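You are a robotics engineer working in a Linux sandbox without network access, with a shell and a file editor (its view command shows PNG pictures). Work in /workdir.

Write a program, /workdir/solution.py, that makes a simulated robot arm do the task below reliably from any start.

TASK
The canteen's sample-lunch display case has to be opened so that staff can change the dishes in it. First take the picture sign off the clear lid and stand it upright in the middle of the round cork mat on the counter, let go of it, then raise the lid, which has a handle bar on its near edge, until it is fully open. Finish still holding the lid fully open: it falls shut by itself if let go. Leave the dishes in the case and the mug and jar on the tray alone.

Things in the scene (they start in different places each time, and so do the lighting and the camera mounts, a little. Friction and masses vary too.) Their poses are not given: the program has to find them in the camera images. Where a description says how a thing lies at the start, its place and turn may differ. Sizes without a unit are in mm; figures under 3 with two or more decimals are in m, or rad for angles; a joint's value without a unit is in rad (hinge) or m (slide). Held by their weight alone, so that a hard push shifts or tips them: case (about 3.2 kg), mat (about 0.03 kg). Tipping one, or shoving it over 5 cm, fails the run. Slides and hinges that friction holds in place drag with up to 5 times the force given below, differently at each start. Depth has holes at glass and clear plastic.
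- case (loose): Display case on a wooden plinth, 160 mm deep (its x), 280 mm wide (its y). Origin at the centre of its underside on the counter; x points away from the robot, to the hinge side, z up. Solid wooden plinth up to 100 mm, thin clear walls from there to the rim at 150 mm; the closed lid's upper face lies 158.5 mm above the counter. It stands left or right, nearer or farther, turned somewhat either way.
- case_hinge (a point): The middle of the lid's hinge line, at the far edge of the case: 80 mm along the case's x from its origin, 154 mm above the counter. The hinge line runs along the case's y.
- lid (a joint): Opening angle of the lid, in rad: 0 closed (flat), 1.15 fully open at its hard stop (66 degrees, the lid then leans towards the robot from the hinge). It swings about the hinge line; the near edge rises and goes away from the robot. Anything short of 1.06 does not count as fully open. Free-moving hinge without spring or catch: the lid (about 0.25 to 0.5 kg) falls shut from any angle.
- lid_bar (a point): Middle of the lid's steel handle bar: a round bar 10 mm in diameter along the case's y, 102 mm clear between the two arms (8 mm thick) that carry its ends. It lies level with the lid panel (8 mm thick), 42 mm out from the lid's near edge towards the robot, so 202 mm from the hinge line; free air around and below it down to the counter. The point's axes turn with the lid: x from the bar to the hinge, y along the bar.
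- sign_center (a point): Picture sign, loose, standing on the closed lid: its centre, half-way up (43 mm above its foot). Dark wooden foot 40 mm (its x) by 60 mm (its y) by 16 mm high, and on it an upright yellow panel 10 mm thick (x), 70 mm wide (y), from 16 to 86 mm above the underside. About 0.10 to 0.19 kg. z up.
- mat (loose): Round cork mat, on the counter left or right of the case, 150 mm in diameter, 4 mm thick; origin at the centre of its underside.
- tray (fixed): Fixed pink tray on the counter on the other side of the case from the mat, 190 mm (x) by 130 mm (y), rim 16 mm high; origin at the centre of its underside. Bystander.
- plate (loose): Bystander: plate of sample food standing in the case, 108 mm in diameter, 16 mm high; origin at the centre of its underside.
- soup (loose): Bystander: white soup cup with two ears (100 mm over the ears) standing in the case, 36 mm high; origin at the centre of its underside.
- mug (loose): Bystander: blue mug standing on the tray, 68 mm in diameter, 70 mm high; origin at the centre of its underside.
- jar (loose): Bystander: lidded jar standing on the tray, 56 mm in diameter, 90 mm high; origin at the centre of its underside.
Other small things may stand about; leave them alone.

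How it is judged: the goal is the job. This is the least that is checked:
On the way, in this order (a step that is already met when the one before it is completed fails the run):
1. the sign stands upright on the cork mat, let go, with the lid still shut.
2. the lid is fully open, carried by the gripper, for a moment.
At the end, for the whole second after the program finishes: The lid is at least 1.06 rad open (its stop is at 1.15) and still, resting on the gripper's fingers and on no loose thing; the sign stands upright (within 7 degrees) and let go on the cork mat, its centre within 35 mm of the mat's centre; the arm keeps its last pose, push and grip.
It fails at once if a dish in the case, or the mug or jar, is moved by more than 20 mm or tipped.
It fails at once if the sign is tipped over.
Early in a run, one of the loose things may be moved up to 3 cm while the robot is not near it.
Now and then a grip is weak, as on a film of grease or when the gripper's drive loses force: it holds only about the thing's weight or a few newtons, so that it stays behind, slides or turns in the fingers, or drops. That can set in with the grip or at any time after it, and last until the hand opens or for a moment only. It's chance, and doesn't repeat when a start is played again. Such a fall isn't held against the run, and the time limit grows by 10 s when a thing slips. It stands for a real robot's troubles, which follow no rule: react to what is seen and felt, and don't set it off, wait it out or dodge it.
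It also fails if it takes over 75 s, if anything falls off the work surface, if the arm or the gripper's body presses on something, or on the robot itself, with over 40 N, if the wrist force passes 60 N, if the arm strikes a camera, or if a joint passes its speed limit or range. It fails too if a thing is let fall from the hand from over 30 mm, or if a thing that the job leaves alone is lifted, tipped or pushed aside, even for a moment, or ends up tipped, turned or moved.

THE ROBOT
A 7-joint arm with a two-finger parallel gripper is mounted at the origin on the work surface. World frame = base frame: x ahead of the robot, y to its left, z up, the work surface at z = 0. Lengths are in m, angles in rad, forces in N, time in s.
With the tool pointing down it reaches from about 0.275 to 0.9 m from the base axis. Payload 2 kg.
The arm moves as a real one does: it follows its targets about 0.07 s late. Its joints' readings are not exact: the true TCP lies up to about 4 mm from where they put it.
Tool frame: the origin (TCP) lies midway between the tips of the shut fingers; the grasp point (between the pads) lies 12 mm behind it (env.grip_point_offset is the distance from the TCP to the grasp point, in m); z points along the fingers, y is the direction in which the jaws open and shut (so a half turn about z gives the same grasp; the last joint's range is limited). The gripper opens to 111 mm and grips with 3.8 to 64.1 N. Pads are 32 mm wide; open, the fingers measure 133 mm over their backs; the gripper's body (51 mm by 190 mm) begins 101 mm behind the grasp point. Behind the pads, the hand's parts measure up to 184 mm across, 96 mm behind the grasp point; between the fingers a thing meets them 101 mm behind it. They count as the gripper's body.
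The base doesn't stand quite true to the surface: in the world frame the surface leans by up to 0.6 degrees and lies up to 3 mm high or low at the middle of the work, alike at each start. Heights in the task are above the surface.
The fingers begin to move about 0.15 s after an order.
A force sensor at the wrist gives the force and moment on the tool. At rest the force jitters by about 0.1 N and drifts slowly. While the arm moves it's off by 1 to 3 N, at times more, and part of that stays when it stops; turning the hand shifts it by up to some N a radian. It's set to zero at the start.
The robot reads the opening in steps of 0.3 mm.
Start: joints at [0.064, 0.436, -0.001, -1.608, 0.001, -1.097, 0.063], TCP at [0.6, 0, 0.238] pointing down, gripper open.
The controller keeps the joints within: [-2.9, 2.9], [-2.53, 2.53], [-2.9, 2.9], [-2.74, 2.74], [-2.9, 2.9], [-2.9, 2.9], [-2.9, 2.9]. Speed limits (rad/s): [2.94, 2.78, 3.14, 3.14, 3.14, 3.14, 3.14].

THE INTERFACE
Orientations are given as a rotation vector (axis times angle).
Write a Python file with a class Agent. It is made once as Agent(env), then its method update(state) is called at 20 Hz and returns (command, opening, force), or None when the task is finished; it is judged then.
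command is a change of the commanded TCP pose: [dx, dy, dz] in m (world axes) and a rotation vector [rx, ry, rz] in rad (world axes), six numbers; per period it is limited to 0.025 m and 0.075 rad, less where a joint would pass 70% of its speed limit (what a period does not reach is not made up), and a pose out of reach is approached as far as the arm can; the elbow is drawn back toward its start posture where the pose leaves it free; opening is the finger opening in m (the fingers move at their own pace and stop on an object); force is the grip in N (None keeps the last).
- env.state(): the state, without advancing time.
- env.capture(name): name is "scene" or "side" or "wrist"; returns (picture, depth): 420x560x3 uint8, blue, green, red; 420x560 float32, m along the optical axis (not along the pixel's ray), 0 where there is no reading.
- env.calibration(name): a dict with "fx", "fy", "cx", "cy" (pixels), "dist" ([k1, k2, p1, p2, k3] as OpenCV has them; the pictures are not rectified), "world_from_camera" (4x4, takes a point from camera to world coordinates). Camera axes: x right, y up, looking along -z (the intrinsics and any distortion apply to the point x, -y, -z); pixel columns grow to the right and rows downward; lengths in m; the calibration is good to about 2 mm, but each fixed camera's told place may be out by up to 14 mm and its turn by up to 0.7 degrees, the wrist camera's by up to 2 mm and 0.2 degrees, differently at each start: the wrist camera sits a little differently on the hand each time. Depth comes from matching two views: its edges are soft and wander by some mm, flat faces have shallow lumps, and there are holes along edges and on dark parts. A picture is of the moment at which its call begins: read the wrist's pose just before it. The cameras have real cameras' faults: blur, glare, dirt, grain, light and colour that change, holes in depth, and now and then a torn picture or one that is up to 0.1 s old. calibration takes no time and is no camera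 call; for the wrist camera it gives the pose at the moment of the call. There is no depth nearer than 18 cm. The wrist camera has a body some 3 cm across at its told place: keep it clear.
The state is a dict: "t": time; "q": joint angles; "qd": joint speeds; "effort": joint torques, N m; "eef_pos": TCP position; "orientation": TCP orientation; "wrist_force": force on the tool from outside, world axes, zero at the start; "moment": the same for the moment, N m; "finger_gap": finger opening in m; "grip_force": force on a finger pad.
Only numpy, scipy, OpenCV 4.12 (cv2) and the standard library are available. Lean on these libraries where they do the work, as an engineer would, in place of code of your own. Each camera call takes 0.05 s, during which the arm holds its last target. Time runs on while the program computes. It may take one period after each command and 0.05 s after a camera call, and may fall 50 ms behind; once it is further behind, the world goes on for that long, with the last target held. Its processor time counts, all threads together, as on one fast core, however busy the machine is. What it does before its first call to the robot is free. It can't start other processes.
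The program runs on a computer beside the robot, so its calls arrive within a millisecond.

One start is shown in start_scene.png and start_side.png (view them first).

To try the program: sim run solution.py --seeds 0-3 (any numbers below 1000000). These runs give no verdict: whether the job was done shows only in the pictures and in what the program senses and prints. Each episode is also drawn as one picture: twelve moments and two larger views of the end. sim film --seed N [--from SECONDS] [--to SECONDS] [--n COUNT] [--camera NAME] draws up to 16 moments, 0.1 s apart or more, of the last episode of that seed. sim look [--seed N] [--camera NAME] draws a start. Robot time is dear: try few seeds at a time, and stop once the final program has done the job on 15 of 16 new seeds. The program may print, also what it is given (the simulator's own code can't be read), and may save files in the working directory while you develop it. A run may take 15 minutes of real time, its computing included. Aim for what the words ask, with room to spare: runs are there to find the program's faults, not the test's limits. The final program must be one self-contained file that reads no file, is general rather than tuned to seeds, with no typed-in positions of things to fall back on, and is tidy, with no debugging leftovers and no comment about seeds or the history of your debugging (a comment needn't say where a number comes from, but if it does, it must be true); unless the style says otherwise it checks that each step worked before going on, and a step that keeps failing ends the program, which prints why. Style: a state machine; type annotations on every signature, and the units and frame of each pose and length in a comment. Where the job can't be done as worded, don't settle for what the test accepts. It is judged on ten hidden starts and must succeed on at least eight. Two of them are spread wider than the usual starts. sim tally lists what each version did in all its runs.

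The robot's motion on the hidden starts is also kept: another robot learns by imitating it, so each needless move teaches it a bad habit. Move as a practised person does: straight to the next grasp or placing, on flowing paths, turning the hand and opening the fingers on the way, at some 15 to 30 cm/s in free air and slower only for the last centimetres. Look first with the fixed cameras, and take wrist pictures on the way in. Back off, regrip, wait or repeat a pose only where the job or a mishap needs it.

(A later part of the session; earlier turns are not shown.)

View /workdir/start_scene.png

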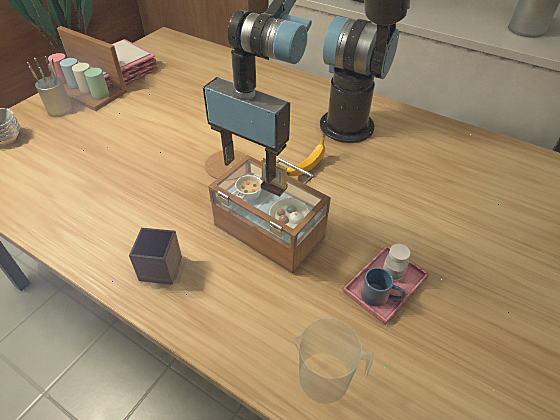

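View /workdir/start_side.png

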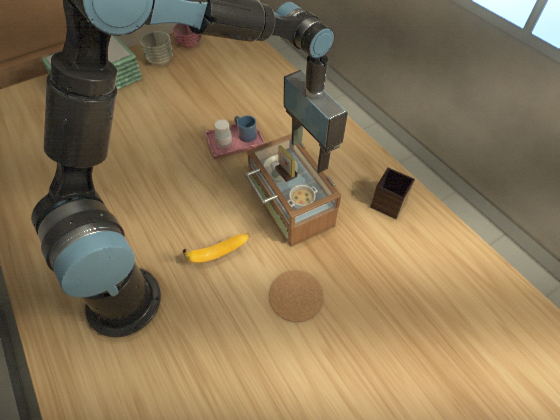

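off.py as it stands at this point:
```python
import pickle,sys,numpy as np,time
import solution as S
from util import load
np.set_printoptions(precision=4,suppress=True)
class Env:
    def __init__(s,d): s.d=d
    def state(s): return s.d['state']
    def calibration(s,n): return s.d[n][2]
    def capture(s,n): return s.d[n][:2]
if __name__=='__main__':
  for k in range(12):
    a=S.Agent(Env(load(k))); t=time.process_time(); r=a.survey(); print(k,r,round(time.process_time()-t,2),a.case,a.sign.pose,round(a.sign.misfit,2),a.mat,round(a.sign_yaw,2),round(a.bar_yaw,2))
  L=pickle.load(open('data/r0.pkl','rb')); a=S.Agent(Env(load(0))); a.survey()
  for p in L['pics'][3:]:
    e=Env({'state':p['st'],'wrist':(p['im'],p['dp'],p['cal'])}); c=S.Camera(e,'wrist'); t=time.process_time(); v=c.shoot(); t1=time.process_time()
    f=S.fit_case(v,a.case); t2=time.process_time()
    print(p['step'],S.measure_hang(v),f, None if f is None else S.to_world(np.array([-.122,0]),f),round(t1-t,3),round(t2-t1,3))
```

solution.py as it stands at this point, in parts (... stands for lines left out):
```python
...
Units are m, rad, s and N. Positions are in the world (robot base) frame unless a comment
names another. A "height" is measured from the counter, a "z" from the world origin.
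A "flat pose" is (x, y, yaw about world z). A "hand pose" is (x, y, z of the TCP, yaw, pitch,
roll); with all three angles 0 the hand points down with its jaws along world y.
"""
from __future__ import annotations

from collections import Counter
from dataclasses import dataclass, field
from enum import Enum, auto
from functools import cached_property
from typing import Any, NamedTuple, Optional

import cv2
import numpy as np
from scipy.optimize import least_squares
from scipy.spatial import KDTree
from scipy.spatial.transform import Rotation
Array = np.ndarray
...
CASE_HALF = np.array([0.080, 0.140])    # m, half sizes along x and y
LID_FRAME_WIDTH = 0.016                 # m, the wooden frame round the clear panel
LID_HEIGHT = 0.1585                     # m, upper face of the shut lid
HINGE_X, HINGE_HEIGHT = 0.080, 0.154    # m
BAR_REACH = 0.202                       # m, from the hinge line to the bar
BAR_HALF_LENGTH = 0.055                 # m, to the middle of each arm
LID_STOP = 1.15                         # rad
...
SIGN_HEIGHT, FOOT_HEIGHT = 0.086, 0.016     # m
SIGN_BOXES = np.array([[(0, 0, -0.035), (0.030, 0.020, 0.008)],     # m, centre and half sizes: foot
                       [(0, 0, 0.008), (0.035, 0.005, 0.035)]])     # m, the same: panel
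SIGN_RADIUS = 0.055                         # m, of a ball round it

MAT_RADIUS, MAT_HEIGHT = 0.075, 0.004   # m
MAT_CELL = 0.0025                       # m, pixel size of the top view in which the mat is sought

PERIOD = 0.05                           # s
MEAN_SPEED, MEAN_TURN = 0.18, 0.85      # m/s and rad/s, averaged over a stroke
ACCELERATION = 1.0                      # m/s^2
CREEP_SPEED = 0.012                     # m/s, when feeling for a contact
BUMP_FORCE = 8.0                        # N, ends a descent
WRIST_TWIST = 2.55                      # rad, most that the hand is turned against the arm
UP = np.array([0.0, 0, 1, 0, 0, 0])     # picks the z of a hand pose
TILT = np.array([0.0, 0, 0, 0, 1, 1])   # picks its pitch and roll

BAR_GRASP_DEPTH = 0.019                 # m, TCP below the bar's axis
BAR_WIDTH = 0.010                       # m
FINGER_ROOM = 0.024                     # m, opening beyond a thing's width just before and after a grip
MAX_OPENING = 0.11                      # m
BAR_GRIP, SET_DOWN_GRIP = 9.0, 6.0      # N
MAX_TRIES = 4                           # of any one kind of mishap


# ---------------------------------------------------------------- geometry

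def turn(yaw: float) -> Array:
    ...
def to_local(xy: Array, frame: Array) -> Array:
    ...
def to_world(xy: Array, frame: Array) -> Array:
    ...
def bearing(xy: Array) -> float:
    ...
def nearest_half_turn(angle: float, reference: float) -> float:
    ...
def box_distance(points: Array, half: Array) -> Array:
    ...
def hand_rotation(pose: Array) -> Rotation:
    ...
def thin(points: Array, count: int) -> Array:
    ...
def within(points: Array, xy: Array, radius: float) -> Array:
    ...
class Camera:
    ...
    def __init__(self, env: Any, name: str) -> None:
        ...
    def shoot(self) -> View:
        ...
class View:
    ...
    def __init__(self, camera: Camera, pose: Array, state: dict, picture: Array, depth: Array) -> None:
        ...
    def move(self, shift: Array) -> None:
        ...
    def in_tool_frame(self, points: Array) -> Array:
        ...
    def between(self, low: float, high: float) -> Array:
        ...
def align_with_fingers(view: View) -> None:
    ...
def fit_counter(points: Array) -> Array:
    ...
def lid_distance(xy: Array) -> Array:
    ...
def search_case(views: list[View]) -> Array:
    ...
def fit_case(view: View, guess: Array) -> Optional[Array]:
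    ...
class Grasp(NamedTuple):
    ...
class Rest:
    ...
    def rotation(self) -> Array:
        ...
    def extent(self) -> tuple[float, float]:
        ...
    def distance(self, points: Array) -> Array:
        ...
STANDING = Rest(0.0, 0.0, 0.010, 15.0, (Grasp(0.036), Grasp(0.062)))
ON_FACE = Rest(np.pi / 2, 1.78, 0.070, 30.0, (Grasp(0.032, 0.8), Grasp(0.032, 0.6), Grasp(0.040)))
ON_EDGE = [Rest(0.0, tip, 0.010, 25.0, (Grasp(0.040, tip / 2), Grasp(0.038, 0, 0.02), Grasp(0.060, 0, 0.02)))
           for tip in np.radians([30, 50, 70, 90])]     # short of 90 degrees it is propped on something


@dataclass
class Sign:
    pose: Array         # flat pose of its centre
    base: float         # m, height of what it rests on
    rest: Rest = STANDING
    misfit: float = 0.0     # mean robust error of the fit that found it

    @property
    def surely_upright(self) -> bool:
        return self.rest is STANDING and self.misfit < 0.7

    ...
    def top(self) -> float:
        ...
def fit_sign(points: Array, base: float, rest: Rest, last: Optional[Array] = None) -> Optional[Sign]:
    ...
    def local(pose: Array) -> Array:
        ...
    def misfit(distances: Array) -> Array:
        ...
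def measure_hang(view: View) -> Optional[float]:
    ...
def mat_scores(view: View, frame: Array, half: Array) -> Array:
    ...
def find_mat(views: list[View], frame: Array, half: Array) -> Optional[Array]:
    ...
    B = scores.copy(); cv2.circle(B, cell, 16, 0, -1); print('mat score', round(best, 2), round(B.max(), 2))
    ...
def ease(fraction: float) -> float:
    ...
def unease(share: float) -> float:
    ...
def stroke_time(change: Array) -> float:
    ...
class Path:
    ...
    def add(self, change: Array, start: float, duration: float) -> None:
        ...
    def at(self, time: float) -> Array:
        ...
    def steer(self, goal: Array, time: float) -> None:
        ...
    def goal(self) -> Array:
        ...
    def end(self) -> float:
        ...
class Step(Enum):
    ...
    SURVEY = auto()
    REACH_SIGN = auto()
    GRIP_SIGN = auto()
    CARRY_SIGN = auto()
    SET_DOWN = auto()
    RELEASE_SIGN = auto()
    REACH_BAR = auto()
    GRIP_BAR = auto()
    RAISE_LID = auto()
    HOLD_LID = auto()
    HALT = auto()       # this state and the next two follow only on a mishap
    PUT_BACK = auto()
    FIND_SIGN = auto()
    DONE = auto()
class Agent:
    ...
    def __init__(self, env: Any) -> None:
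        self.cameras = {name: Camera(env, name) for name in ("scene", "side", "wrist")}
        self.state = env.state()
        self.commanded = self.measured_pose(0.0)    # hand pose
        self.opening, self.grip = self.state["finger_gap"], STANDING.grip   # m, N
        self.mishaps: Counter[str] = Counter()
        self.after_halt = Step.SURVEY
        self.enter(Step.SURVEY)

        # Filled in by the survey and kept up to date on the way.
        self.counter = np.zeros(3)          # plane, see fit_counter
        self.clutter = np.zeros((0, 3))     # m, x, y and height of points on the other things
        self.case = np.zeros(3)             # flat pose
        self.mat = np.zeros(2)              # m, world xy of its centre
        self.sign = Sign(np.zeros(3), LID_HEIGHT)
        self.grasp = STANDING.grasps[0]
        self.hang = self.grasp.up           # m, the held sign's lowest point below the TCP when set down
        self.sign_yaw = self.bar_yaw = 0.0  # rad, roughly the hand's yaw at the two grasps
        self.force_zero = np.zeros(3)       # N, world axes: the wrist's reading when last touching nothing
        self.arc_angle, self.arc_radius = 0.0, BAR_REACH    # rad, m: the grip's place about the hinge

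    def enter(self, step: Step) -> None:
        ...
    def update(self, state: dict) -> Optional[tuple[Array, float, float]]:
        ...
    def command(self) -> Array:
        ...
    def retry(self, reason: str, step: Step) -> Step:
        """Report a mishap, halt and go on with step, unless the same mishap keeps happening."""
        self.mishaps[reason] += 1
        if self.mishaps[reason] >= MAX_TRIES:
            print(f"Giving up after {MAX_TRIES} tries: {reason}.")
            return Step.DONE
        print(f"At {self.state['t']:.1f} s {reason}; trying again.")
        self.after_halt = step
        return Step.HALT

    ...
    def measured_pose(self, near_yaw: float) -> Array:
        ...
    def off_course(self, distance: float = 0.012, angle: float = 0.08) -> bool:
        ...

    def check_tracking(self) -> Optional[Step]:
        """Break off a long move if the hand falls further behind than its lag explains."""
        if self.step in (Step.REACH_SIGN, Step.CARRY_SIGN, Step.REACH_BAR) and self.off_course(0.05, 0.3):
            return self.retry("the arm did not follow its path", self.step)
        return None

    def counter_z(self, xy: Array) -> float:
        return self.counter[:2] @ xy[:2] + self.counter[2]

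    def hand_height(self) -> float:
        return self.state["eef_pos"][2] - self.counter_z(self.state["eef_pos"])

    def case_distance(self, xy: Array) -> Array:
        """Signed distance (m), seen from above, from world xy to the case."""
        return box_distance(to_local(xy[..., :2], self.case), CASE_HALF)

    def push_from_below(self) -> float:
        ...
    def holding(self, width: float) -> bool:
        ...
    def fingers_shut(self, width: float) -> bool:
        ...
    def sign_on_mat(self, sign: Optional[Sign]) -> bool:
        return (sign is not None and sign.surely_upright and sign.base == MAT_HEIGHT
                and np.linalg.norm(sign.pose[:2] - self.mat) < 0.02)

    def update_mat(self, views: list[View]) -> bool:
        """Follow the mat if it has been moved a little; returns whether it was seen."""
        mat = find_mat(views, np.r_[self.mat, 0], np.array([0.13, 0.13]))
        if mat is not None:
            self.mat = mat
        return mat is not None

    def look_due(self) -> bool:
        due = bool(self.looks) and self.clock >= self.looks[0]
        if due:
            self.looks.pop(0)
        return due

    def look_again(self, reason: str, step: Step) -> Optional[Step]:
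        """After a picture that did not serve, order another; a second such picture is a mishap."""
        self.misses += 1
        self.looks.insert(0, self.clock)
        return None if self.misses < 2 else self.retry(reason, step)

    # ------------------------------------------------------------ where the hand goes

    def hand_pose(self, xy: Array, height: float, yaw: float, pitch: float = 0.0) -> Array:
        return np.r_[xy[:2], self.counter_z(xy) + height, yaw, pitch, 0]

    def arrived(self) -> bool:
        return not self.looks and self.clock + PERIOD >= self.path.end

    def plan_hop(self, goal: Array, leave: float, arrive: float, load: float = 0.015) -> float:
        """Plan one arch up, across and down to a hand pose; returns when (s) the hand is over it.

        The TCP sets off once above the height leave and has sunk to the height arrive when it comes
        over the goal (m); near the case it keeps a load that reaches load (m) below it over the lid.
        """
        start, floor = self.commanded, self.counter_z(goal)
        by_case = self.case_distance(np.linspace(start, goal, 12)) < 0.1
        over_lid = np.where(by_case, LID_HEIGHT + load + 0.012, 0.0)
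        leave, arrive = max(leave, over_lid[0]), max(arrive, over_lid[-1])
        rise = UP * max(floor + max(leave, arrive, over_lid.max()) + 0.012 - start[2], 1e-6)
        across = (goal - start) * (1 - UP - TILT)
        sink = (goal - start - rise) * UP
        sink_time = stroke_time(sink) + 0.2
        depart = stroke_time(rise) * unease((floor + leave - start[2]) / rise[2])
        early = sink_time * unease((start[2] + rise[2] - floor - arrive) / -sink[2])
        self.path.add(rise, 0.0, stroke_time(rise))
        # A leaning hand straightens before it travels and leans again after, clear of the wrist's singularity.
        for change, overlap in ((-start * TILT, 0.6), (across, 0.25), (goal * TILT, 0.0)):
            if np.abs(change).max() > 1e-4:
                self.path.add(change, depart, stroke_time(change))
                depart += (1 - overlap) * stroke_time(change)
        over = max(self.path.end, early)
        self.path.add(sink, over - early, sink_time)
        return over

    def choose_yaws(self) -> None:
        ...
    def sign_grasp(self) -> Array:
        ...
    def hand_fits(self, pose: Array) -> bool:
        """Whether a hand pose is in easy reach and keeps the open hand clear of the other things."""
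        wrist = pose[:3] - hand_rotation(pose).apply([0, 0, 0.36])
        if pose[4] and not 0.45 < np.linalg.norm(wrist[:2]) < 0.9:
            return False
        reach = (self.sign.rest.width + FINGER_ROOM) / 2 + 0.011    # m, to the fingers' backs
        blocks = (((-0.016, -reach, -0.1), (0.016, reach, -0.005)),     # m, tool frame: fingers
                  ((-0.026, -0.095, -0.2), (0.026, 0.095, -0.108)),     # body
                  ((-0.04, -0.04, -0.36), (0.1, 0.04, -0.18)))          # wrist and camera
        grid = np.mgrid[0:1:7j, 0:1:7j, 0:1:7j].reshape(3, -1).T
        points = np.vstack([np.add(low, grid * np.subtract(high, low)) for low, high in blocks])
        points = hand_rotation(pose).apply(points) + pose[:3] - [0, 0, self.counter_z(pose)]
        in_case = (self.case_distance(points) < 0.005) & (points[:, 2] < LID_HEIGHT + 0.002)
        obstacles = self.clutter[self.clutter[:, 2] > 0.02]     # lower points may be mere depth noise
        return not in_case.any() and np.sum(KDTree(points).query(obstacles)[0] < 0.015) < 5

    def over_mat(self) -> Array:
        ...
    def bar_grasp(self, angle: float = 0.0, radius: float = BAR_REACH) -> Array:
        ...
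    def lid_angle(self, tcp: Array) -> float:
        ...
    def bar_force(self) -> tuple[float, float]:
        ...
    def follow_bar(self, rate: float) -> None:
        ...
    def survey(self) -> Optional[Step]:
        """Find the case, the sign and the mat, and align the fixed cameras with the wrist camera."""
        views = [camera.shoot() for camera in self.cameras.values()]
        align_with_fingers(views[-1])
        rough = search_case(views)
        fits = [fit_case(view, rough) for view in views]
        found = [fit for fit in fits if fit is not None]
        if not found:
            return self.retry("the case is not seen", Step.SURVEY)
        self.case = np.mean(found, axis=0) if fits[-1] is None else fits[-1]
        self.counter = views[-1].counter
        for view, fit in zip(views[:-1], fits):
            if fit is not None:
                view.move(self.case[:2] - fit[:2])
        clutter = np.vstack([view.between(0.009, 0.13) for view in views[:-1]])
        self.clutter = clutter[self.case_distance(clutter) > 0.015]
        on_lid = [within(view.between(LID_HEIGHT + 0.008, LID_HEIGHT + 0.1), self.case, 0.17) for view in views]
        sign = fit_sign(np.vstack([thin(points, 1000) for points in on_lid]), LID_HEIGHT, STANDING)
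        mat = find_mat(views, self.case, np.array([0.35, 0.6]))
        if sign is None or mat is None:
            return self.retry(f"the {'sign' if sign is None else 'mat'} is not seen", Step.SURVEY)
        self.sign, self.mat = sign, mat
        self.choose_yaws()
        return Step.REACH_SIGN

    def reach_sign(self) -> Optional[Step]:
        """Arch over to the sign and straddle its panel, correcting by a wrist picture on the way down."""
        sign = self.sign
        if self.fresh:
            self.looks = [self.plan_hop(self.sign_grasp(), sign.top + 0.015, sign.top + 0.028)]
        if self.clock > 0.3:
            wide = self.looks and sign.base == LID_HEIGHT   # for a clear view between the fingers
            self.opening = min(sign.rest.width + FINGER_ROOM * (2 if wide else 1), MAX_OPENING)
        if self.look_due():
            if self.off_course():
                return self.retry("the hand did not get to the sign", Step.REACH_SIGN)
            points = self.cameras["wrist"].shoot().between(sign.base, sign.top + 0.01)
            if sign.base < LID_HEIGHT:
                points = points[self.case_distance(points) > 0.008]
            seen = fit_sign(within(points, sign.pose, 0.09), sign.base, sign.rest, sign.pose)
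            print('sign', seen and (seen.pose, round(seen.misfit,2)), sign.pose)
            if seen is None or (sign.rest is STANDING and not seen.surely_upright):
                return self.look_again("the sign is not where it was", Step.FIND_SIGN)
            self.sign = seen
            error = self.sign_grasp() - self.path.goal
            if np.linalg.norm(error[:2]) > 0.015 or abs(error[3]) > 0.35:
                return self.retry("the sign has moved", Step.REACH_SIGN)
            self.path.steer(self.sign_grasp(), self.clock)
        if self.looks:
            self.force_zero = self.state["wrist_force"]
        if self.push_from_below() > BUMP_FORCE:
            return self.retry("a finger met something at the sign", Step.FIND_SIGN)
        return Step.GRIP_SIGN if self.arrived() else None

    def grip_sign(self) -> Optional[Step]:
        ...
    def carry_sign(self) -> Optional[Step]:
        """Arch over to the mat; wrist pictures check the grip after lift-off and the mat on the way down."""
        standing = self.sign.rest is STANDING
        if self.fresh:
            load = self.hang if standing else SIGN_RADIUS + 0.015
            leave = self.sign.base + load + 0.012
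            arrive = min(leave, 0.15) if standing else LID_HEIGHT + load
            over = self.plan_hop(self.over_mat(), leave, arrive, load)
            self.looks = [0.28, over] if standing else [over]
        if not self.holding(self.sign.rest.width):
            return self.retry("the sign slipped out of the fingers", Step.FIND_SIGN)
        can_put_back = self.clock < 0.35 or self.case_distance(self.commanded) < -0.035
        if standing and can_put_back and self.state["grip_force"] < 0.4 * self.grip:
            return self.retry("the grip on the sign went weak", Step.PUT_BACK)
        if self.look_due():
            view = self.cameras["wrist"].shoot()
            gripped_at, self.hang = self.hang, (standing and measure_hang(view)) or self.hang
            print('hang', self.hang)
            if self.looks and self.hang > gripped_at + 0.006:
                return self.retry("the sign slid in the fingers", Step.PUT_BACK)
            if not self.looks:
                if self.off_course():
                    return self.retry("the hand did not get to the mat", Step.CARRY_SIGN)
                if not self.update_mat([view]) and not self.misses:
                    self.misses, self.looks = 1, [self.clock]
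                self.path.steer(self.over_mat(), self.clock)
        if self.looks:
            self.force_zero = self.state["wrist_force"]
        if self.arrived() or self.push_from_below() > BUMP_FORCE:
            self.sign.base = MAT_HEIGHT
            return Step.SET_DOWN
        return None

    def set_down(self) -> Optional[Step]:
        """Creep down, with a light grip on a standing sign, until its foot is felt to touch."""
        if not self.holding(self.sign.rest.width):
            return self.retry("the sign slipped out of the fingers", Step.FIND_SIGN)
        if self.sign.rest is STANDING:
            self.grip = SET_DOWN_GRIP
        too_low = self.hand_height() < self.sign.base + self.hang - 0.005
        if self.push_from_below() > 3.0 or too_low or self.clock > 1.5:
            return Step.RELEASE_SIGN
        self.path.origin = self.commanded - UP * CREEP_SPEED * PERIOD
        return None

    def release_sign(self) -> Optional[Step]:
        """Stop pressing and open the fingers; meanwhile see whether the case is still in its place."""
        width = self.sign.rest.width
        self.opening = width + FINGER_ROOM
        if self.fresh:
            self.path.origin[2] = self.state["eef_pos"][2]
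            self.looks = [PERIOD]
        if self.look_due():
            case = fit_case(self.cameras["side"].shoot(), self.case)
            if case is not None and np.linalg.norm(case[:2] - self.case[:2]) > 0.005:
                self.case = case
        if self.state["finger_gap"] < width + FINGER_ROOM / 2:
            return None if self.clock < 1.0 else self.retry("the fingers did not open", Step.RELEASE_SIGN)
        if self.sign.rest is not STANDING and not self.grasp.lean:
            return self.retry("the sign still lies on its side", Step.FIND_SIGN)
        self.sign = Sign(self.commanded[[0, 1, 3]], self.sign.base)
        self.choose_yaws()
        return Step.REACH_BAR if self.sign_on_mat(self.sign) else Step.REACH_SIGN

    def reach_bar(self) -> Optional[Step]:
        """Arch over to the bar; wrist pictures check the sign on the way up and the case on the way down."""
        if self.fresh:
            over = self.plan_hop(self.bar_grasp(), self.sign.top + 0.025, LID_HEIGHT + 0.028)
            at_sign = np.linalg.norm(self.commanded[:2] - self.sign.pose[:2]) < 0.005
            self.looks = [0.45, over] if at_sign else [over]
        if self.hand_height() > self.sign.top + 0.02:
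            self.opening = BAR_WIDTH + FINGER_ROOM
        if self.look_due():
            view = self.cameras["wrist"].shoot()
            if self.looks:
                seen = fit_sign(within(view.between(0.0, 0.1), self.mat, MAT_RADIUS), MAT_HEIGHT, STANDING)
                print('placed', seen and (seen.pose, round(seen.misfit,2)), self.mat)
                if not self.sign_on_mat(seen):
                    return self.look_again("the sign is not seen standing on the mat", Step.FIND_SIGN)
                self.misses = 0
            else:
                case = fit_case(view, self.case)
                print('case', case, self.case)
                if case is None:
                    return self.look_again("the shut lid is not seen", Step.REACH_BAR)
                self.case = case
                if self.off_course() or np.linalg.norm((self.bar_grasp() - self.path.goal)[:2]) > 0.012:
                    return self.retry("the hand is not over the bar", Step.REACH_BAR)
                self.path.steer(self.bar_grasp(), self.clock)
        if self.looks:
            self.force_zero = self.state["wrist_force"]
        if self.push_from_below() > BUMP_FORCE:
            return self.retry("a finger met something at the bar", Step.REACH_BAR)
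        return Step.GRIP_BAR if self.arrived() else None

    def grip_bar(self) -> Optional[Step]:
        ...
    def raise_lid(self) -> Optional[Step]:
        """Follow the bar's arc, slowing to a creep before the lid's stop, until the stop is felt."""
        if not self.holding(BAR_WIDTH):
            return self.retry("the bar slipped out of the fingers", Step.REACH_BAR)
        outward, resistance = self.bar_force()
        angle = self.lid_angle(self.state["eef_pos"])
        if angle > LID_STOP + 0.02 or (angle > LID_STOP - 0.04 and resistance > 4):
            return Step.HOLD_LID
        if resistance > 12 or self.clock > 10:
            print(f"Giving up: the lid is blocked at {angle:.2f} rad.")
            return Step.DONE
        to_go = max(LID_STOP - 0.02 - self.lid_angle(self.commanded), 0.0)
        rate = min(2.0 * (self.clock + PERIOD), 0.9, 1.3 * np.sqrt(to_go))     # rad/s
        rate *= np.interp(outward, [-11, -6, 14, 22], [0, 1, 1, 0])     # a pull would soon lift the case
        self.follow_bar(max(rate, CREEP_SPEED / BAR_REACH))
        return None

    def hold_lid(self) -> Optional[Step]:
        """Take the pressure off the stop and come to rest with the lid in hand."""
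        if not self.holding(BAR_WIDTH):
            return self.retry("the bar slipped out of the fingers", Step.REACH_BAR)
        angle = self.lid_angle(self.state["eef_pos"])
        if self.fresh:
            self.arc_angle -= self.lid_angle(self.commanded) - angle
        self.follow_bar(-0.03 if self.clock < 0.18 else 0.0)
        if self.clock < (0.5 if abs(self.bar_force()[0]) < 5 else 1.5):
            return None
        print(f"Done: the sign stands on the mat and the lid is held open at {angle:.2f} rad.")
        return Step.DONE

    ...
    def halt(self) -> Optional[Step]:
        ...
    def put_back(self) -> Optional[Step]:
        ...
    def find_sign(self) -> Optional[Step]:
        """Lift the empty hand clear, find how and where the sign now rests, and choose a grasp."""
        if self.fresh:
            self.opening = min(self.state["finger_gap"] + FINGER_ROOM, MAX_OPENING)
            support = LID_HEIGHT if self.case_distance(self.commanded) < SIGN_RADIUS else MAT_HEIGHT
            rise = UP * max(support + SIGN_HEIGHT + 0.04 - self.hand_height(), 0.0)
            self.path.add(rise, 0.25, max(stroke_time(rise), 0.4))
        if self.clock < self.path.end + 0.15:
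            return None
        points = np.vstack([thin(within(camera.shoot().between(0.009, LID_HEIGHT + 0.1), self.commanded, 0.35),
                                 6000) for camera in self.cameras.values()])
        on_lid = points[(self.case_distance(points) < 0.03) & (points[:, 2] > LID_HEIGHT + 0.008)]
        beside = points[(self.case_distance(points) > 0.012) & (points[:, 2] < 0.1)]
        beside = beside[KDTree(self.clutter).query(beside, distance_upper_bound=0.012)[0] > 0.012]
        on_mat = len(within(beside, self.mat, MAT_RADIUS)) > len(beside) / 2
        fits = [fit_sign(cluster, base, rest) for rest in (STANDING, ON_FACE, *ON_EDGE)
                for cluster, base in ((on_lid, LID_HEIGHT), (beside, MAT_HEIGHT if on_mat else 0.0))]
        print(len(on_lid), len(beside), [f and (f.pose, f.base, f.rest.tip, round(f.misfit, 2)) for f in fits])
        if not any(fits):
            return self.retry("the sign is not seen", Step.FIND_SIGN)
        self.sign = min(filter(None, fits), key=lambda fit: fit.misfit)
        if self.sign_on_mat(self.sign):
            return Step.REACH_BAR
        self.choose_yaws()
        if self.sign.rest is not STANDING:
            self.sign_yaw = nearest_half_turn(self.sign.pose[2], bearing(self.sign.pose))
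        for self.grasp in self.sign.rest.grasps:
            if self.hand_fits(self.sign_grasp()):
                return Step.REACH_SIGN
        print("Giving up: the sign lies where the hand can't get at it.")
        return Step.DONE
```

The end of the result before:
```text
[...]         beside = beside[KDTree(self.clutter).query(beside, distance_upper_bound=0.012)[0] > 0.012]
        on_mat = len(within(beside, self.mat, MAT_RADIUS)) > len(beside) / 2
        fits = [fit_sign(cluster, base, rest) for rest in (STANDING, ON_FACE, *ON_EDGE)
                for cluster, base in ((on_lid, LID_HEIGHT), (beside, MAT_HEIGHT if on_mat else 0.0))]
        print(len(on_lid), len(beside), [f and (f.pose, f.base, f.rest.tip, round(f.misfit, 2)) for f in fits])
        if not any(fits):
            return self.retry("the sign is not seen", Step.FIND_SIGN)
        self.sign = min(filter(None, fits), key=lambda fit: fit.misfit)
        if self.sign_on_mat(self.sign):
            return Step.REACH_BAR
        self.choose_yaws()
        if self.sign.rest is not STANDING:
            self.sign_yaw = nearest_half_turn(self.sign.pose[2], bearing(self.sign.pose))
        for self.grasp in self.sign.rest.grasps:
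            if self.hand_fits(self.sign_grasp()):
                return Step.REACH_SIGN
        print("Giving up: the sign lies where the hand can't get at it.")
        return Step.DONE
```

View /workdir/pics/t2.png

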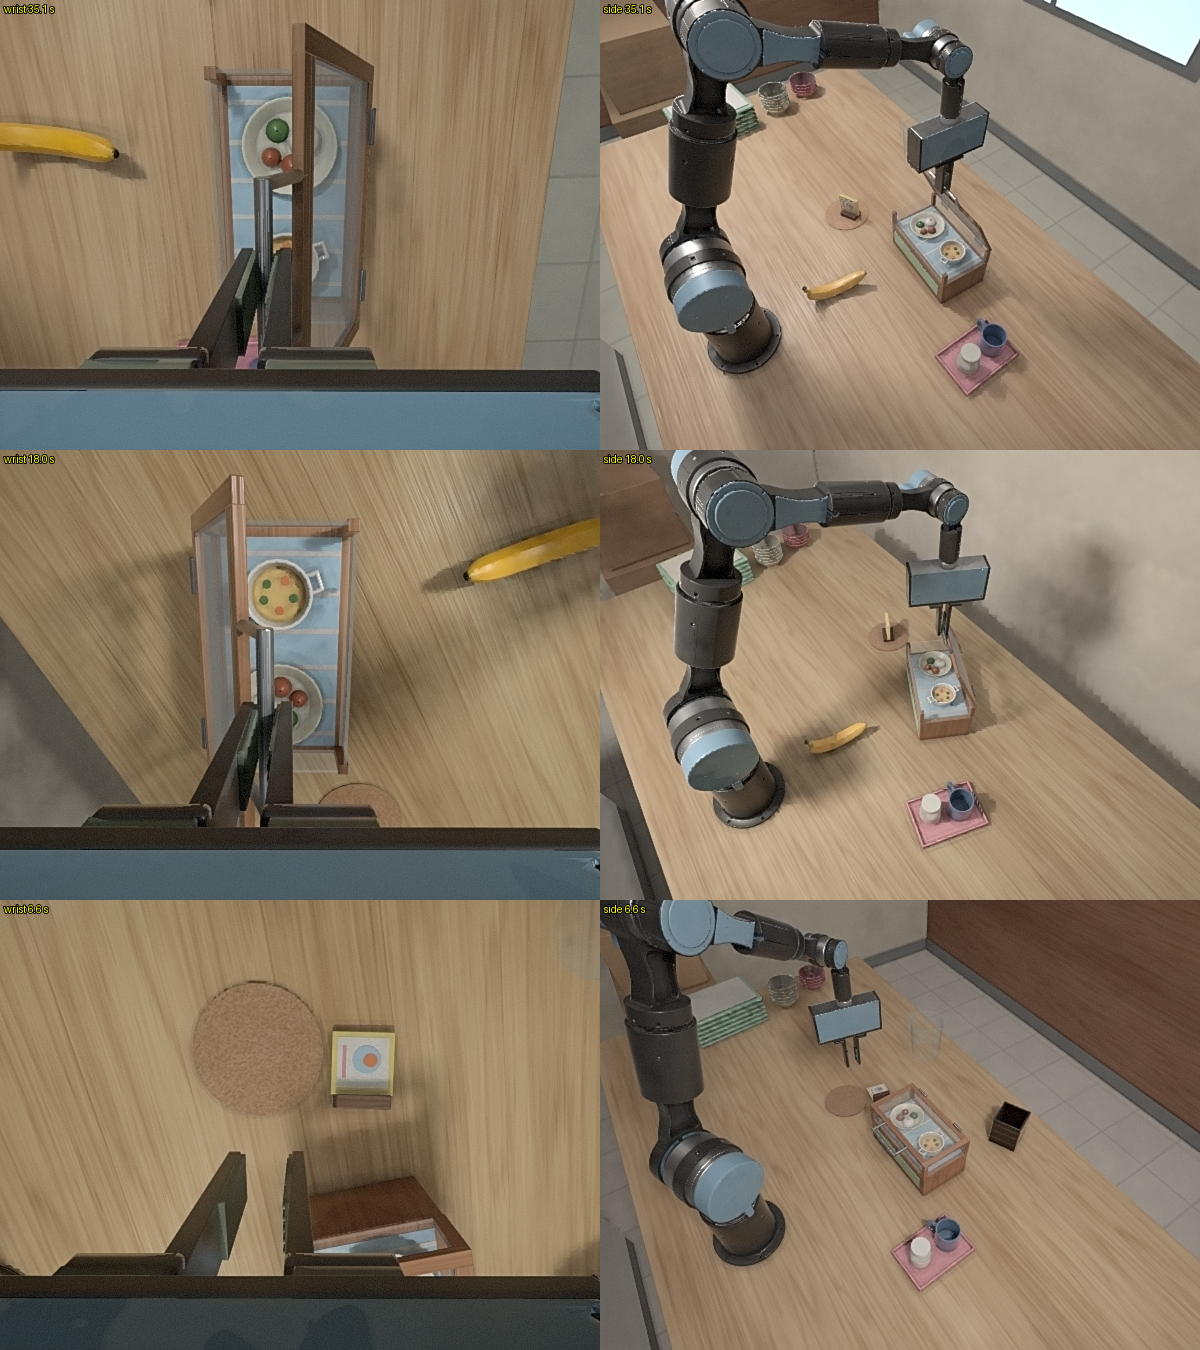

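```bash
cd /workdir; python3 - <<'E'
import re
s=open('solution.py').read()
def rep(a,b):
    global s
    assert s.count(a)==1,(s.count(a),a); s=s.replace(a,b)
s='\n'.join(l for l in s.split('\n') if not re.match(r"\s*(print\('|print\(len|B = scores)",l))
rep("from collections import Counter\n","")
rep("self.mishaps: Counter[str] = Counter()","self.mishaps: list[str] = []")
rep('''        self.mishaps[reason] += 1
        if self.mishaps[reason] >= MAX_TRIES:''','''        self.mishaps.append(reason)
        if self.mishaps.count(reason) >= MAX_TRIES:''')
rep('''        self.sign = Sign(self.commanded[[0, 1, 3]], self.sign.base)
        self.choose_yaws()
''','''        self.sign = Sign(self.commanded[[0, 1, 3]], self.sign.base)     # it stands between the fingers
        if self.grasp.lean:
            self.choose_yaws()
''')
rep("[0.28, over]","[0.33, over]")
rep('''            gripped_at, self.hang = self.hang, (standing and measure_hang(view)) or self.hang
            if self.looks and self.hang > gripped_at + 0.006:
''','''            gripped_at = self.hang
            if standing:
                self.hang = measure_hang(view) or self.hang
            if self.looks and self.hang > gripped_at + SLIDE_LIMIT:
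''')
rep('''MAX_OPENING = 0.11 ''','''SLIDE_LIMIT = 0.007                     # m, of the sign in the fingers at lift-off
MAX_OPENING = 0.11 ''')
rep('''        for self.grasp in self.sign.rest.grasps:
''','''        for grasp in self.sign.rest.grasps:
            self.grasp = grasp
''')
rep('''        points = np.vstack([thin(within(camera.shoot().between(0.009, LID_HEIGHT + 0.1), self.commanded, 0.35),
                                 6000) for camera in self.cameras.values()])
''','''        clouds = [camera.shoot().between(0.009, LID_HEIGHT + 0.1) for camera in self.cameras.values()]
        points = np.vstack([thin(within(cloud, self.commanded, 0.35), 6000) for cloud in clouds])
''')
rep('''        beside = beside[KDTree(self.clutter).query(beside, distance_upper_bound=0.012)[0] > 0.012]
''','''        beside = beside[KDTree(self.clutter).query(beside)[0] > 0.012]     # m, from all that was there before
''')
rep('''            load = self.hang if standing else SIGN_RADIUS + 0.015
            leave = self.sign.base + load + 0.012
            arrive = min(leave, 0.15) if standing else LID_HEIGHT + load
''','''            load = self.hang if standing else SIGN_RADIUS + 0.015   # m, below the TCP
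            leave = self.sign.base + load + CLEARANCE               # m, TCP heights
            arrive = min(leave, 0.15) if standing else LID_HEIGHT + load
''')
rep("LID_HEIGHT + load + 0.012, 0.0)","LID_HEIGHT + load + CLEARANCE, 0.0)")
rep("over_lid.max()) + 0.012 - start[2]","over_lid.max()) + CLEARANCE - start[2]")
rep('''CREEP_SPEED = 0.012 ''','''CLEARANCE = 0.012                       # m, least height over the lid when passing it
CREEP_SPEED = 0.012 ''')
rep("np.linspace(start, goal, 12)) < 0.1\n","np.linspace(start, goal, 12)) < 0.1    # m, half the hand's width\n")
rep("sink_time = stroke_time(sink) + 0.2\n","sink_time = stroke_time(sink) + 0.2     # s\n")
rep('''self.case_distance(self.commanded) < -0.035
''','''self.case_distance(self.commanded) < -0.035    # s, m
''')
rep('''self.sign.base + self.hang - 0.005
''','''self.sign.base + self.hang - 0.005   # m
''')
rep('''self.case[:2]) > 0.005:
''','''self.case[:2]) > 0.005:    # m
''')
rep('''self.sign.pose[:2]) < 0.005
''','''self.sign.pose[:2]) < 0.005     # m
''')
rep('''abs(error[3]) > 0.35:
''','''abs(error[3]) > 0.35:    # m, rad
''')
rep('''self.mat) < 0.02)
''','''self.mat) < 0.02)   # m
''')
rep('''np.array([0.13, 0.13]))
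''','''np.array([0.13, 0.13]))   # m, to either side
''')
rep('''np.array([0.35, 0.6]))
''','''np.array([0.35, 0.6]))    # m, along the case's x and y
''')
rep('''hand_rotation(pose).apply([0, 0, 0.36])
''','''hand_rotation(pose).apply([0, 0, 0.36])  # m, roughly the wrist's centre
''')
rep('''        if resistance > 12 or self.clock > 10:
''','''        if resistance > 12 or self.clock > 10:  # N, s
''')
rep('''and resistance > 4):
''','''and resistance > 4):     # rad, N
''')
rep('''self.follow_bar(-0.03 if self.clock < 0.18 else 0.0)
''','''self.follow_bar(-0.03 if self.clock < 0.18 else 0.0)    # rad/s
''')
rep('''    def counter_z(self, xy: Array) -> float:
''','''    def counter_z(self, xy: Array) -> float:
        """World z (m) of the counter at world xy."""
''')
rep('''    def hand_height(self) -> float:
''','''    def hand_height(self) -> float:
        """Height (m) of the TCP."""
''')
rep('''pitch: float = 0.0) -> Array:
''','''pitch: float = 0.0) -> Array:
        """Hand pose with the TCP at a height (m) over world xy."""
''')
rep('''    def look_due(self) -> bool:
''','''    def look_due(self) -> bool:
        """Whether it is time for the next picture, which is then struck off the list."""
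''')
rep('''class Sign:
''','''class Sign:
    """Where and how the sign rests."""

''')
rep('''    picture, depth = ''','') if False else None
open('solution.py','w').write(s)
E
sed -n '1,/^class Step/p' solution.py; grep -n print solution.py; awk 'length>112' solution.py; wc -l solution.py; python3 off.py | head -3
```

```text
"""Move the picture sign from the display case to the cork mat, then hold the lid fully open.

Units are m, rad, s and N. Positions are in the world (robot base) frame unless a comment
names another. A "height" is measured from the counter, a "z" from the world origin.
A "flat pose" is (x, y, yaw about world z). A "hand pose" is (x, y, z of the TCP, yaw, pitch,
roll); with all three angles 0 the hand points down with its jaws along world y.
"""
from __future__ import annotations

from dataclasses import dataclass, field
from enum import Enum, auto
from functools import cached_property
from typing import Any, NamedTuple, Optional

import cv2
import numpy as np
from scipy.optimize import least_squares
from scipy.spatial import KDTree
from scipy.spatial.transform import Rotation

Array = np.ndarray
cv2.setNumThreads(1)

# The case, in the case frame: origin under its middle, x towards the hinge, z up.
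CASE_HALF = np.array([0.080, 0.140])    # m, half sizes along x and y
LID_FRAME_WIDTH = 0.016                 # m, the wooden frame round the clear panel
LID_HEIGHT = 0.1585                     # m, upper face of the shut lid
HINGE_X, HINGE_HEIGHT = 0.080, 0.154    # m
BAR_REACH = 0.202                       # m, from the hinge line to the bar
BAR_HALF_LENGTH = 0.055                 # m, to the middle of each arm
LID_STOP = 1.15                         # rad

# The sign, in the sign frame: origin at its centre, x along the panel, y across it, z to its top.
SIGN_HEIGHT, FOOT_HEIGHT = 0.086, 0.016     # m
SIGN_BOXES = np.array([[(0, 0, -0.035), (0.030, 0.020, 0.008)],     # m, centre and half sizes: foot
                       [(0, 0, 0.008), (0.035, 0.005, 0.035)]])     # m, the same: panel
SIGN_RADIUS = 0.055                         # m, of a ball round it

MAT_RADIUS, MAT_HEIGHT = 0.075, 0.004   # m
MAT_CELL = 0.0025                       # m, pixel size of the top view in which the mat is sought

PERIOD = 0.05                           # s
MEAN_SPEED, MEAN_TURN = 0.18, 0.85      # m/s and rad/s, averaged over a stroke
ACCELERATION = 1.0                      # m/s^2
CLEARANCE = 0.012                       # m, least height over the lid when passing it
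CREEP_SPEED = 0.012                     # m/s, when feeling for a contact
BUMP_FORCE = 8.0                        # N, ends a descent
WRIST_TWIST = 2.55                      # rad, most that the hand is turned against the arm
UP = np.array([0.0, 0, 1, 0, 0, 0])     # picks the z of a hand pose
TILT = np.array([0.0, 0, 0, 0, 1, 1])   # picks its pitch and roll

BAR_GRASP_DEPTH = 0.019                 # m, TCP below the bar's axis
BAR_WIDTH = 0.010                       # m
FINGER_ROOM = 0.024                     # m, opening beyond a thing's width just before and after a grip
SLIDE_LIMIT = 0.007                     # m, of the sign in the fingers at lift-off
MAX_OPENING = 0.11                      # m
BAR_GRIP, SET_DOWN_GRIP = 9.0, 6.0      # N
MAX_TRIES = 4                           # of any one kind of mishap


# ---------------------------------------------------------------- geometry

def turn(yaw: float) -> Array:
    """2x2 matrix of a turn about z."""
    return np.array([[np.cos(yaw), -np.sin(yaw)], [np.sin(yaw), np.cos(yaw)]])


def to_local(xy: Array, frame: Array) -> Array:
    """World xy expressed in a flat pose's frame."""
    return (xy - frame[:2]) @ turn(frame[2])


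def to_world(xy: Array, frame: Array) -> Array:
    """World xy of points given in a flat pose's frame."""
    return xy @ turn(frame[2]).T + frame[:2]


def bearing(xy: Array) -> float:
    """Direction (rad about world z) from the robot's base to world xy."""
    return np.arctan2(xy[1], xy[0])


def nearest_half_turn(angle: float, reference: float) -> float:
    """The angle plus as many half turns as bring it nearest to the reference."""
    return reference + (angle - reference + np.pi / 2) % np.pi - np.pi / 2


def box_distance(points: Array, half: Array) -> Array:
    """Signed distance (m) to a rectangle or box centred on the origin; negative inside."""
    excess = np.abs(points) - half
    return np.linalg.norm(np.maximum(excess, 0), axis=-1) + np.minimum(excess.max(-1), 0)


def hand_rotation(pose: Array) -> Rotation:
    """World-from-tool rotation of a hand pose."""
    return Rotation.from_euler("ZYX", pose[3:] + [0, 0, np.pi])


def thin(points: Array, count: int) -> Array:
    """An even sample of at most count points."""
    return points[::len(points) // count + 1]


def within(points: Array, xy: Array, radius: float) -> Array:
    """The points that lie, seen from above, within radius (m) of xy."""
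    return points[np.linalg.norm(points[:, :2] - xy[:2], axis=1) < radius]


# ---------------------------------------------------------------- cameras

class Camera:
    """One of the robot's cameras, with OpenCV's axes: x right, y down, z ahead."""

    def __init__(self, env: Any, name: str) -> None:
        self.env, self.name = env, name
        told = env.calibration(name)
        self.matrix = np.array([[told["fx"], 0, told["cx"]], [0, told["fy"], told["cy"]], [0, 0, 1]])
        self.distortion = np.asarray(told["dist"], float)
        pixels = np.dstack(np.meshgrid(np.arange(560.0), np.arange(420.0)))
        slopes = cv2.undistortPoints(pixels.reshape(-1, 1, 2), self.matrix, self.distortion)
        self.rays = np.dstack([slopes.reshape(pixels.shape), np.ones(pixels.shape[:2])]).astype(np.float32)
        self.offset = np.zeros(3)   # m, camera axes: correction to its told place

    def shoot(self) -> View:
        state = self.env.state()
        pose = np.asarray(self.env.calibration(self.name)["world_from_camera"]) @ np.diag([1, -1, -1, 1])
        pose[:3, 3] += pose[:3, :3] @ self.offset
        return View(self, pose, state, *self.env.capture(self.name))


class View:
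    """One picture, levelled on the counter that it shows."""

    def __init__(self, camera: Camera, pose: Array, state: dict, picture: Array, depth: Array) -> None:
        self.camera, self.state, self.picture = camera, state, picture
        self.pose = pose    # 4x4, world from camera
        cloud = cv2.transform(camera.rays * depth[..., None], pose[:3])
        seen = depth > 0
        self.counter = fit_counter(cloud[::6, ::6][seen[::6, ::6]])
        cloud[..., 2] -= cv2.transform(cloud, np.insert(self.counter, 2, 0)[None])
        self.height = np.where(seen, cloud[..., 2], np.float32(np.nan))     # m, for each pixel
        window = np.ones((3, 3), np.uint8)
        jump = cv2.dilate(depth, window) - cv2.erode(np.where(seen, depth, np.float32(np.inf)), window)
        # m, world x, y and height of all that stands on the counter, less the smeared edges
        self.points = cloud[(jump < 0.025 * depth) & (self.height > 0.009) & (self.height < 0.33)]

    def move(self, shift: Array) -> None:
        """Correct the place of this view and of its camera by a world xy shift (m)."""
        self.camera.offset += shift @ self.pose[:2, :3]
        self.pose[:2, 3] += shift
        self.points[:, :2] += shift
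        self.counter[2] -= self.counter[:2] @ shift

    def in_tool_frame(self, points: Array) -> Array:
        world = np.c_[points[:, :2], points[:, 2] + points[:, :2] @ self.counter[:2] + self.counter[2]]
        return (world - self.state["eef_pos"]) @ Rotation.from_rotvec(self.state["orientation"]).as_matrix()

    def between(self, low: float, high: float) -> Array:
        """The points between two heights (m), without those on the fingers."""
        points = self.points[(self.points[:, 2] > low) & (self.points[:, 2] < high)]
        x, y, z = self.in_tool_frame(points).T
        beside_jaw = np.abs(y) - self.state["finger_gap"] / 2
        return points[~((np.abs(x) < 0.026) & (beside_jaw > -0.007) & (beside_jaw < 0.022) & (z < 0.005))]


def align_with_fingers(view: View) -> None:
    """Shift a wrist view along the jaws so that the open pads appear where they are."""
    x, y, z = view.in_tool_frame(view.points).T
    error = y + view.state["finger_gap"] / 2    # m, from the pad that faces the camera
    on_pad = (np.abs(x) < 0.009) & (np.abs(error) < 0.005) & (z > -0.03) & (z < -0.006)
    if on_pad.sum() >= 50:
        jaw_axis = Rotation.from_rotvec(view.state["orientation"]).apply([0, 1, 0])
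        view.move(-np.median(error[on_pad]) * jaw_axis[:2])


def fit_counter(points: Array) -> Array:
    """The counter as the plane z = a x + b y + c in the world frame: returns (a, b, c)."""
    points = points[(np.abs(points[:, 2]) < 0.035) & (np.linalg.norm(points, axis=1) < 1.0)].astype(float)
    plane, keep = np.zeros(3), np.ones(len(points), bool)
    if len(points) < 50:
        return plane
    design = np.c_[points[:, :2], np.ones(len(points))]
    for _ in range(5):
        plane = np.linalg.lstsq(design[keep], points[keep, 2], rcond=None)[0]
        error = np.abs(points[:, 2] - design @ plane)
        keep = error <= 3 * np.median(error)
    return plane


# ---------------------------------------------------------------- finding the case

def lid_distance(xy: Array) -> Array:
    """Signed distance (m) from case-frame points to the midline of the lid's frame or handle."""
    frame = box_distance(xy, CASE_HALF - LID_FRAME_WIDTH / 2)
    handle = box_distance(xy - [HINGE_X, 0], np.array([BAR_REACH, BAR_HALF_LENGTH]))
    return np.where((xy[..., 0] < -CASE_HALF[0]) & (np.abs(handle) < np.abs(frame)), handle, frame)


def search_case(views: list[View]) -> Array:
    """Rough flat pose of the case: where the lid's outline best matches the points at its height."""
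    cell, corner = 0.01, np.array([0.2, -0.6])  # m, a grid over the reach ahead of the robot
    xy = np.vstack([view.between(LID_HEIGHT - 0.009, LID_HEIGHT + 0.009) for view in views])[:, :2]
    counts = np.histogram2d(*((xy - corner) / cell).T, bins=(np.arange(81), np.arange(121)))[0]
    offsets = np.dstack(np.mgrid[-17:18, -17:18]) * cell
    yaws = np.radians(np.arange(-80, 81, 5))
    outlines = [np.exp(-(lid_distance(offsets @ turn(yaw)) / 0.012) ** 2) for yaw in yaws]
    scores = np.array([cv2.filter2D(np.minimum(counts, 6), -1, outline, borderType=cv2.BORDER_CONSTANT)
                       for outline in outlines])
    best, *index = np.unravel_index(scores.argmax(), scores.shape)
    return np.r_[corner + (np.array(index) + 0.5) * cell, yaws[best]]


def fit_case(view: View, guess: Array) -> Optional[Array]:
    """Flat pose of the case near a guess, or None if the view does not show its lid shut."""
    points = view.between(LID_HEIGHT - 0.009, LID_HEIGHT + 0.009)
    if len(points) < 80:
        return None
    xy, pose = thin(points[np.abs(points[:, 2] - np.median(points[:, 2])) < 0.003, :2], 1000), guess
    for gate in (0.045, 0.012):     # m
        near = xy[np.abs(lid_distance(to_local(xy, pose))) < gate]
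        if len(near) < 80:
            return None
        pose = least_squares(lambda trial: lid_distance(to_local(near, trial)), pose, loss="soft_l1",
                             f_scale=0.006, x_scale=[1, 1, 8], ftol=1e-4, max_nfev=12).x
    clear_of_corners = np.abs(to_local(near, pose)) < CASE_HALF - 1.5 * LID_FRAME_WIDTH
    return pose if clear_of_corners.sum(0).min() >= 15 else None


# ---------------------------------------------------------------- finding the sign

class Grasp(NamedTuple):
    """A grip on the sign's panel. A leaning hand can stand a fallen sign up; an upright one only moves it."""

    up: float           # m, along the sign's z from its underside to the TCP
    lean: float = 0.0   # rad, of the hand from the vertical towards the fallen sign's top
    raised: float = 0.0     # m, TCP above the sign's z axis, which keeps the hand's body over the case


@dataclass(frozen=True)
class Rest:
    """A way in which the sign rests. Its flat pose has y along the jaws and x towards a fallen top."""

    spin: float     # rad, turn of the sign about its own z
    tip: float      # rad, then about the flat pose's y
    width: float    # m, between the jaws
    grip: float     # N
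    grasps: tuple[Grasp, ...]   # best first

    @cached_property
    def rotation(self) -> Array:
        """3x3, the flat pose's frame from the sign frame."""
        return Rotation.from_euler("zy", [self.spin, self.tip]).as_matrix()

    @cached_property
    def extent(self) -> tuple[float, float]:
        """How far (m) the sign reaches below and above its centre."""
        middles, halves = SIGN_BOXES[:, 0] @ self.rotation[2], SIGN_BOXES[:, 1] @ np.abs(self.rotation[2])
        return (halves - middles).max(), (halves + middles).max()

    def distance(self, points: Array) -> Array:
        """Signed distance (m) to the sign from points in its flat pose's frame, z above its support."""
        local = (points - [0, 0, self.extent[0]]) @ self.rotation
        return np.minimum(*(box_distance(local - centre, half) for centre, half in SIGN_BOXES))


STANDING = Rest(0.0, 0.0, 0.010, 15.0, (Grasp(0.036), Grasp(0.062)))
ON_FACE = Rest(np.pi / 2, 1.78, 0.070, 30.0, (Grasp(0.032, 0.8), Grasp(0.032, 0.6), Grasp(0.040)))
ON_EDGE = [Rest(0.0, tip, 0.010, 25.0, (Grasp(0.040, tip / 2), Grasp(0.038, 0, 0.02), Grasp(0.060, 0, 0.02)))
           for tip in np.radians([30, 50, 70, 90])]     # short of 90 degrees it is propped on something


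@dataclass
class Sign:
    """Where and how the sign rests."""

    pose: Array         # flat pose of its centre
    base: float         # m, height of what it rests on
    rest: Rest = STANDING
    misfit: float = 0.0     # mean robust error of the fit that found it

    @property
    def surely_upright(self) -> bool:
        return self.rest is STANDING and self.misfit < 0.7

    @property
    def top(self) -> float:
        """Height (m) of its highest point."""
        return self.base + sum(self.rest.extent)


def fit_sign(points: Array, base: float, rest: Rest, last: Optional[Array] = None) -> Optional[Sign]:
    """The sign in the densest cluster of the points, if it rests so at the height base (m).

    The search starts from the cluster's main direction and from the last known flat pose, if given.
    """
    points, top = points - [0, 0, base], sum(rest.extent)
    points = points[(points[:, 2] > 0.008) & (points[:, 2] < SIGN_HEIGHT + 0.008)]
    upper = thin(points[points[:, 2] > 0.3 * top], 400)[:, :2]
    if len(upper) < 30:
        return None
    close = np.linalg.norm(upper[:, None] - upper, axis=-1) < 0.04
    upper = within(upper, upper[close[close.sum(1).argmax()]].mean(0), SIGN_RADIUS)
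    dx, dy, x, y = cv2.fitLine(upper.astype(np.float32), cv2.DIST_HUBER, 0.004, 1e-4, 1e-3).ravel()
    near = thin(within(points, np.array([x, y]), SIGN_RADIUS + 0.005), 400)

    def local(pose: Array) -> Array:
        return np.c_[to_local(near[:, :2], pose), near[:, 2]]

    def misfit(distances: Array) -> Array:
        return np.log1p((distances / 0.002) ** 2).mean(-1)

    turns = np.linspace(0, 2 * np.pi, 1 if rest is STANDING else 16, endpoint=False)
    poses = np.array([(x, y, np.arctan2(dy, dx) + extra) for extra in turns] + ([] if last is None else [last]))
    slides = np.mgrid[-0.024:0.025:0.004, -0.004:0.005:0.004, 0:1].reshape(3, -1).T     # m, along each pose
    errors = np.array([misfit(rest.distance(local(pose) - slides[:, None])) for pose in poses])
    pose, slide = np.unravel_index(errors.argmin(), errors.shape)
    guess = np.r_[to_world(slides[slide, :2], poses[pose]), poses[pose, 2]]
    fit = least_squares(lambda trial: rest.distance(local(trial)), guess, loss="cauchy", f_scale=0.002,
                        x_scale=[1, 1, 30], ftol=1e-4, max_nfev=20)
    on_top = (np.abs(fit.fun) < 0.005) & (near[:, 2] > top - 0.012)
    if on_top.sum() < 8 or np.median(np.abs(fit.fun)) > 0.004:
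        return None
    return Sign(fit.x, base, rest, float(misfit(fit.fun)))


def measure_hang(view: View) -> Optional[float]:
    """How far (m) the held sign's underside lies beyond the TCP, from the top of its foot."""
    x, y, z = view.in_tool_frame(view.points).T
    foot = (np.abs(x) < 0.027) & (np.abs(y) > 0.007) & (np.abs(y) < 0.021) & (z > 0.005) & (z < 0.075)
    return float(np.percentile(z[foot], 40)) + FOOT_HEIGHT if foot.sum() >= 40 else None


# ---------------------------------------------------------------- finding the mat

def mat_scores(view: View, frame: Array, half: Array) -> Array:
    """How well (up to 1) the mat's rim matches round each cell of a top view of the counter.

    The top view reaches half (m) to either side of the flat pose frame. The mat is darker,
    redder and higher than the counter, so all three change radially all round its rim.
    """
    size = tuple(int(cells) + 1 for cells in np.round(2 * half / MAT_CELL))
    flat = np.c_[turn(frame[2]) * MAT_CELL, to_world(-half, frame)]
    z = view.counter[:2] @ flat + [0, 0, view.counter[2] + MAT_HEIGHT]
    camera_from_cell = (np.linalg.inv(view.pose) @ np.vstack([flat, z, [0, 0, 1]]))[:3]
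    maps = cv2.initUndistortRectifyMap(view.camera.matrix, view.camera.distortion,
                                       np.linalg.inv(camera_from_cell), np.eye(3), size, cv2.CV_32FC1)
    _, green, red = cv2.split(np.log(cv2.remap(view.picture, *maps, cv2.INTER_LINEAR) + np.float32(8)))
    height = cv2.remap(view.height, *maps, cv2.INTER_NEAREST, borderValue=np.nan)
    low = (np.abs(height) < 0.014).astype(np.float32)
    usable = cv2.erode(cv2.dilate(low, np.ones((3, 3))), np.ones((7, 7))) > 0
    if not usable.any():
        return np.zeros_like(height)
    height = cv2.blur(np.nan_to_num(height) * low, (3, 3)) / (cv2.blur(low, (3, 3)) + 1e-6)
    edges = np.zeros((2, *height.shape), np.float32)
    for weight, layer in ((0.45, green), (0.25, green - red), (0.3, -height)):
        layer = cv2.GaussianBlur(layer, (0, 0), 1.2)
        slope = np.array([cv2.Sobel(layer, -1, 1, 0), cv2.Sobel(layer, -1, 0, 1)])
        strength = np.hypot(*slope)
        edges += weight * usable * slope / np.hypot(strength, 1.5 * np.median(strength[usable]) + 1e-9)
    offsets = np.mgrid[-34:35, -34:35][::-1] * MAT_CELL
    radius = np.hypot(*offsets) + 1e-9
    rim = np.exp(-((radius - MAT_RADIUS) / 0.003) ** 2)
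    return sum(cv2.filter2D(edge, -1, rim / rim.sum() * offset / radius, borderType=cv2.BORDER_CONSTANT)
               for edge, offset in zip(edges, offsets))


def find_mat(views: list[View], frame: Array, half: Array) -> Optional[Array]:
    """World xy of the bare mat's centre within half (m) of a flat pose, or None if it is not seen."""
    scores = np.linalg.norm([np.maximum(mat_scores(view, frame, half), 0) for view in views], axis=0)
    standing = np.vstack([view.between(0.025, 0.08) for view in views])
    columns, rows = ((to_local(standing[:, :2], frame) + half) / MAT_CELL).T
    counts = np.histogram2d(rows, columns, bins=[np.arange(cells + 1) for cells in scores.shape])[0]
    scores[cv2.boxFilter(counts, -1, (37, 37), normalize=False) > 40] = 0
    _, best, _, cell = cv2.minMaxLoc(cv2.GaussianBlur(scores, (0, 0), 0.7))
    return to_world(np.array(cell) * MAT_CELL - half, frame) if best > 0.27 * np.sqrt(len(views)) else None


# ---------------------------------------------------------------- paths

def ease(fraction: float) -> float:
    """The share of a stroke that is done after a fraction of its time."""
    return 0.5 - 0.5 * np.cos(np.pi * np.clip(fraction, 0, 1))


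def unease(share: float) -> float:
    """The fraction of its time after which a share of a stroke is done."""
    return np.arccos(1 - 2 * np.clip(share, 0, 1)) / np.pi


def stroke_time(change: Array) -> float:
    """How long (s) a change of the hand pose takes."""
    length, angle = np.linalg.norm(change[:3]), np.linalg.norm(change[3:])
    return max(length / MEAN_SPEED, np.pi * np.sqrt(length / (2 * ACCELERATION)),
               angle / MEAN_TURN, np.sqrt(angle), PERIOD)


@dataclass
class Path:
    """A hand pose over time: smooth strokes added to an origin, rounding corners where they overlap."""

    origin: Array
    strokes: list[tuple[float, float, Array]] = field(default_factory=list)     # start, duration, change

    def add(self, change: Array, start: float, duration: float) -> None:
        self.strokes.append((start, duration, change))

    def at(self, time: float) -> Array:
        return self.origin + sum(change * ease((time - start) / duration)
                                 for start, duration, change in self.strokes)

    def steer(self, goal: Array, time: float) -> None:
        """Blend in a correction of the goal, beginning at the given time."""
        change = goal - self.goal
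        self.add(change, time, max(stroke_time(change), 0.35))

    @property
    def goal(self) -> Array:
        return self.at(np.inf)

    @property
    def end(self) -> float:
        return max((start + duration for start, duration, _ in self.strokes), default=0.0)


# ---------------------------------------------------------------- the job

class Step(Enum):
499:            print(f"Giving up after {MAX_TRIES} tries: {reason}.")
501:        print(f"At {self.state['t']:.1f} s {reason}; trying again.")
866:            print(f"Giving up: the lid is blocked at {angle:.2f} rad.")
884:        print(f"Done: the sign stands on the mat and the lid is held open at {angle:.2f} rad.")
937:        print("Giving up: the sign lies where the hand can't get at it.")
938 solution.py
0 Step.REACH_SIGN 0.5 [0.6    0.1039 0.3354] [0.5983 0.1291 0.0646] 0.42 [ 0.6452 -0.1927] 0.06 -1.24
1 Step.REACH_SIGN 0.49 [0.5936 0.0018 0.3401] [ 0.6292 -0.0335  1.3319] 0.44 [ 0.5615 -0.4021] 1.33 1.91
2 Step.REACH_SIGN 0.5 [0.6079 0.0611 0.1175] [0.5935 0.1147 0.1173] 0.51 [ 0.5703 -0.2605] 0.12 -1.45
```

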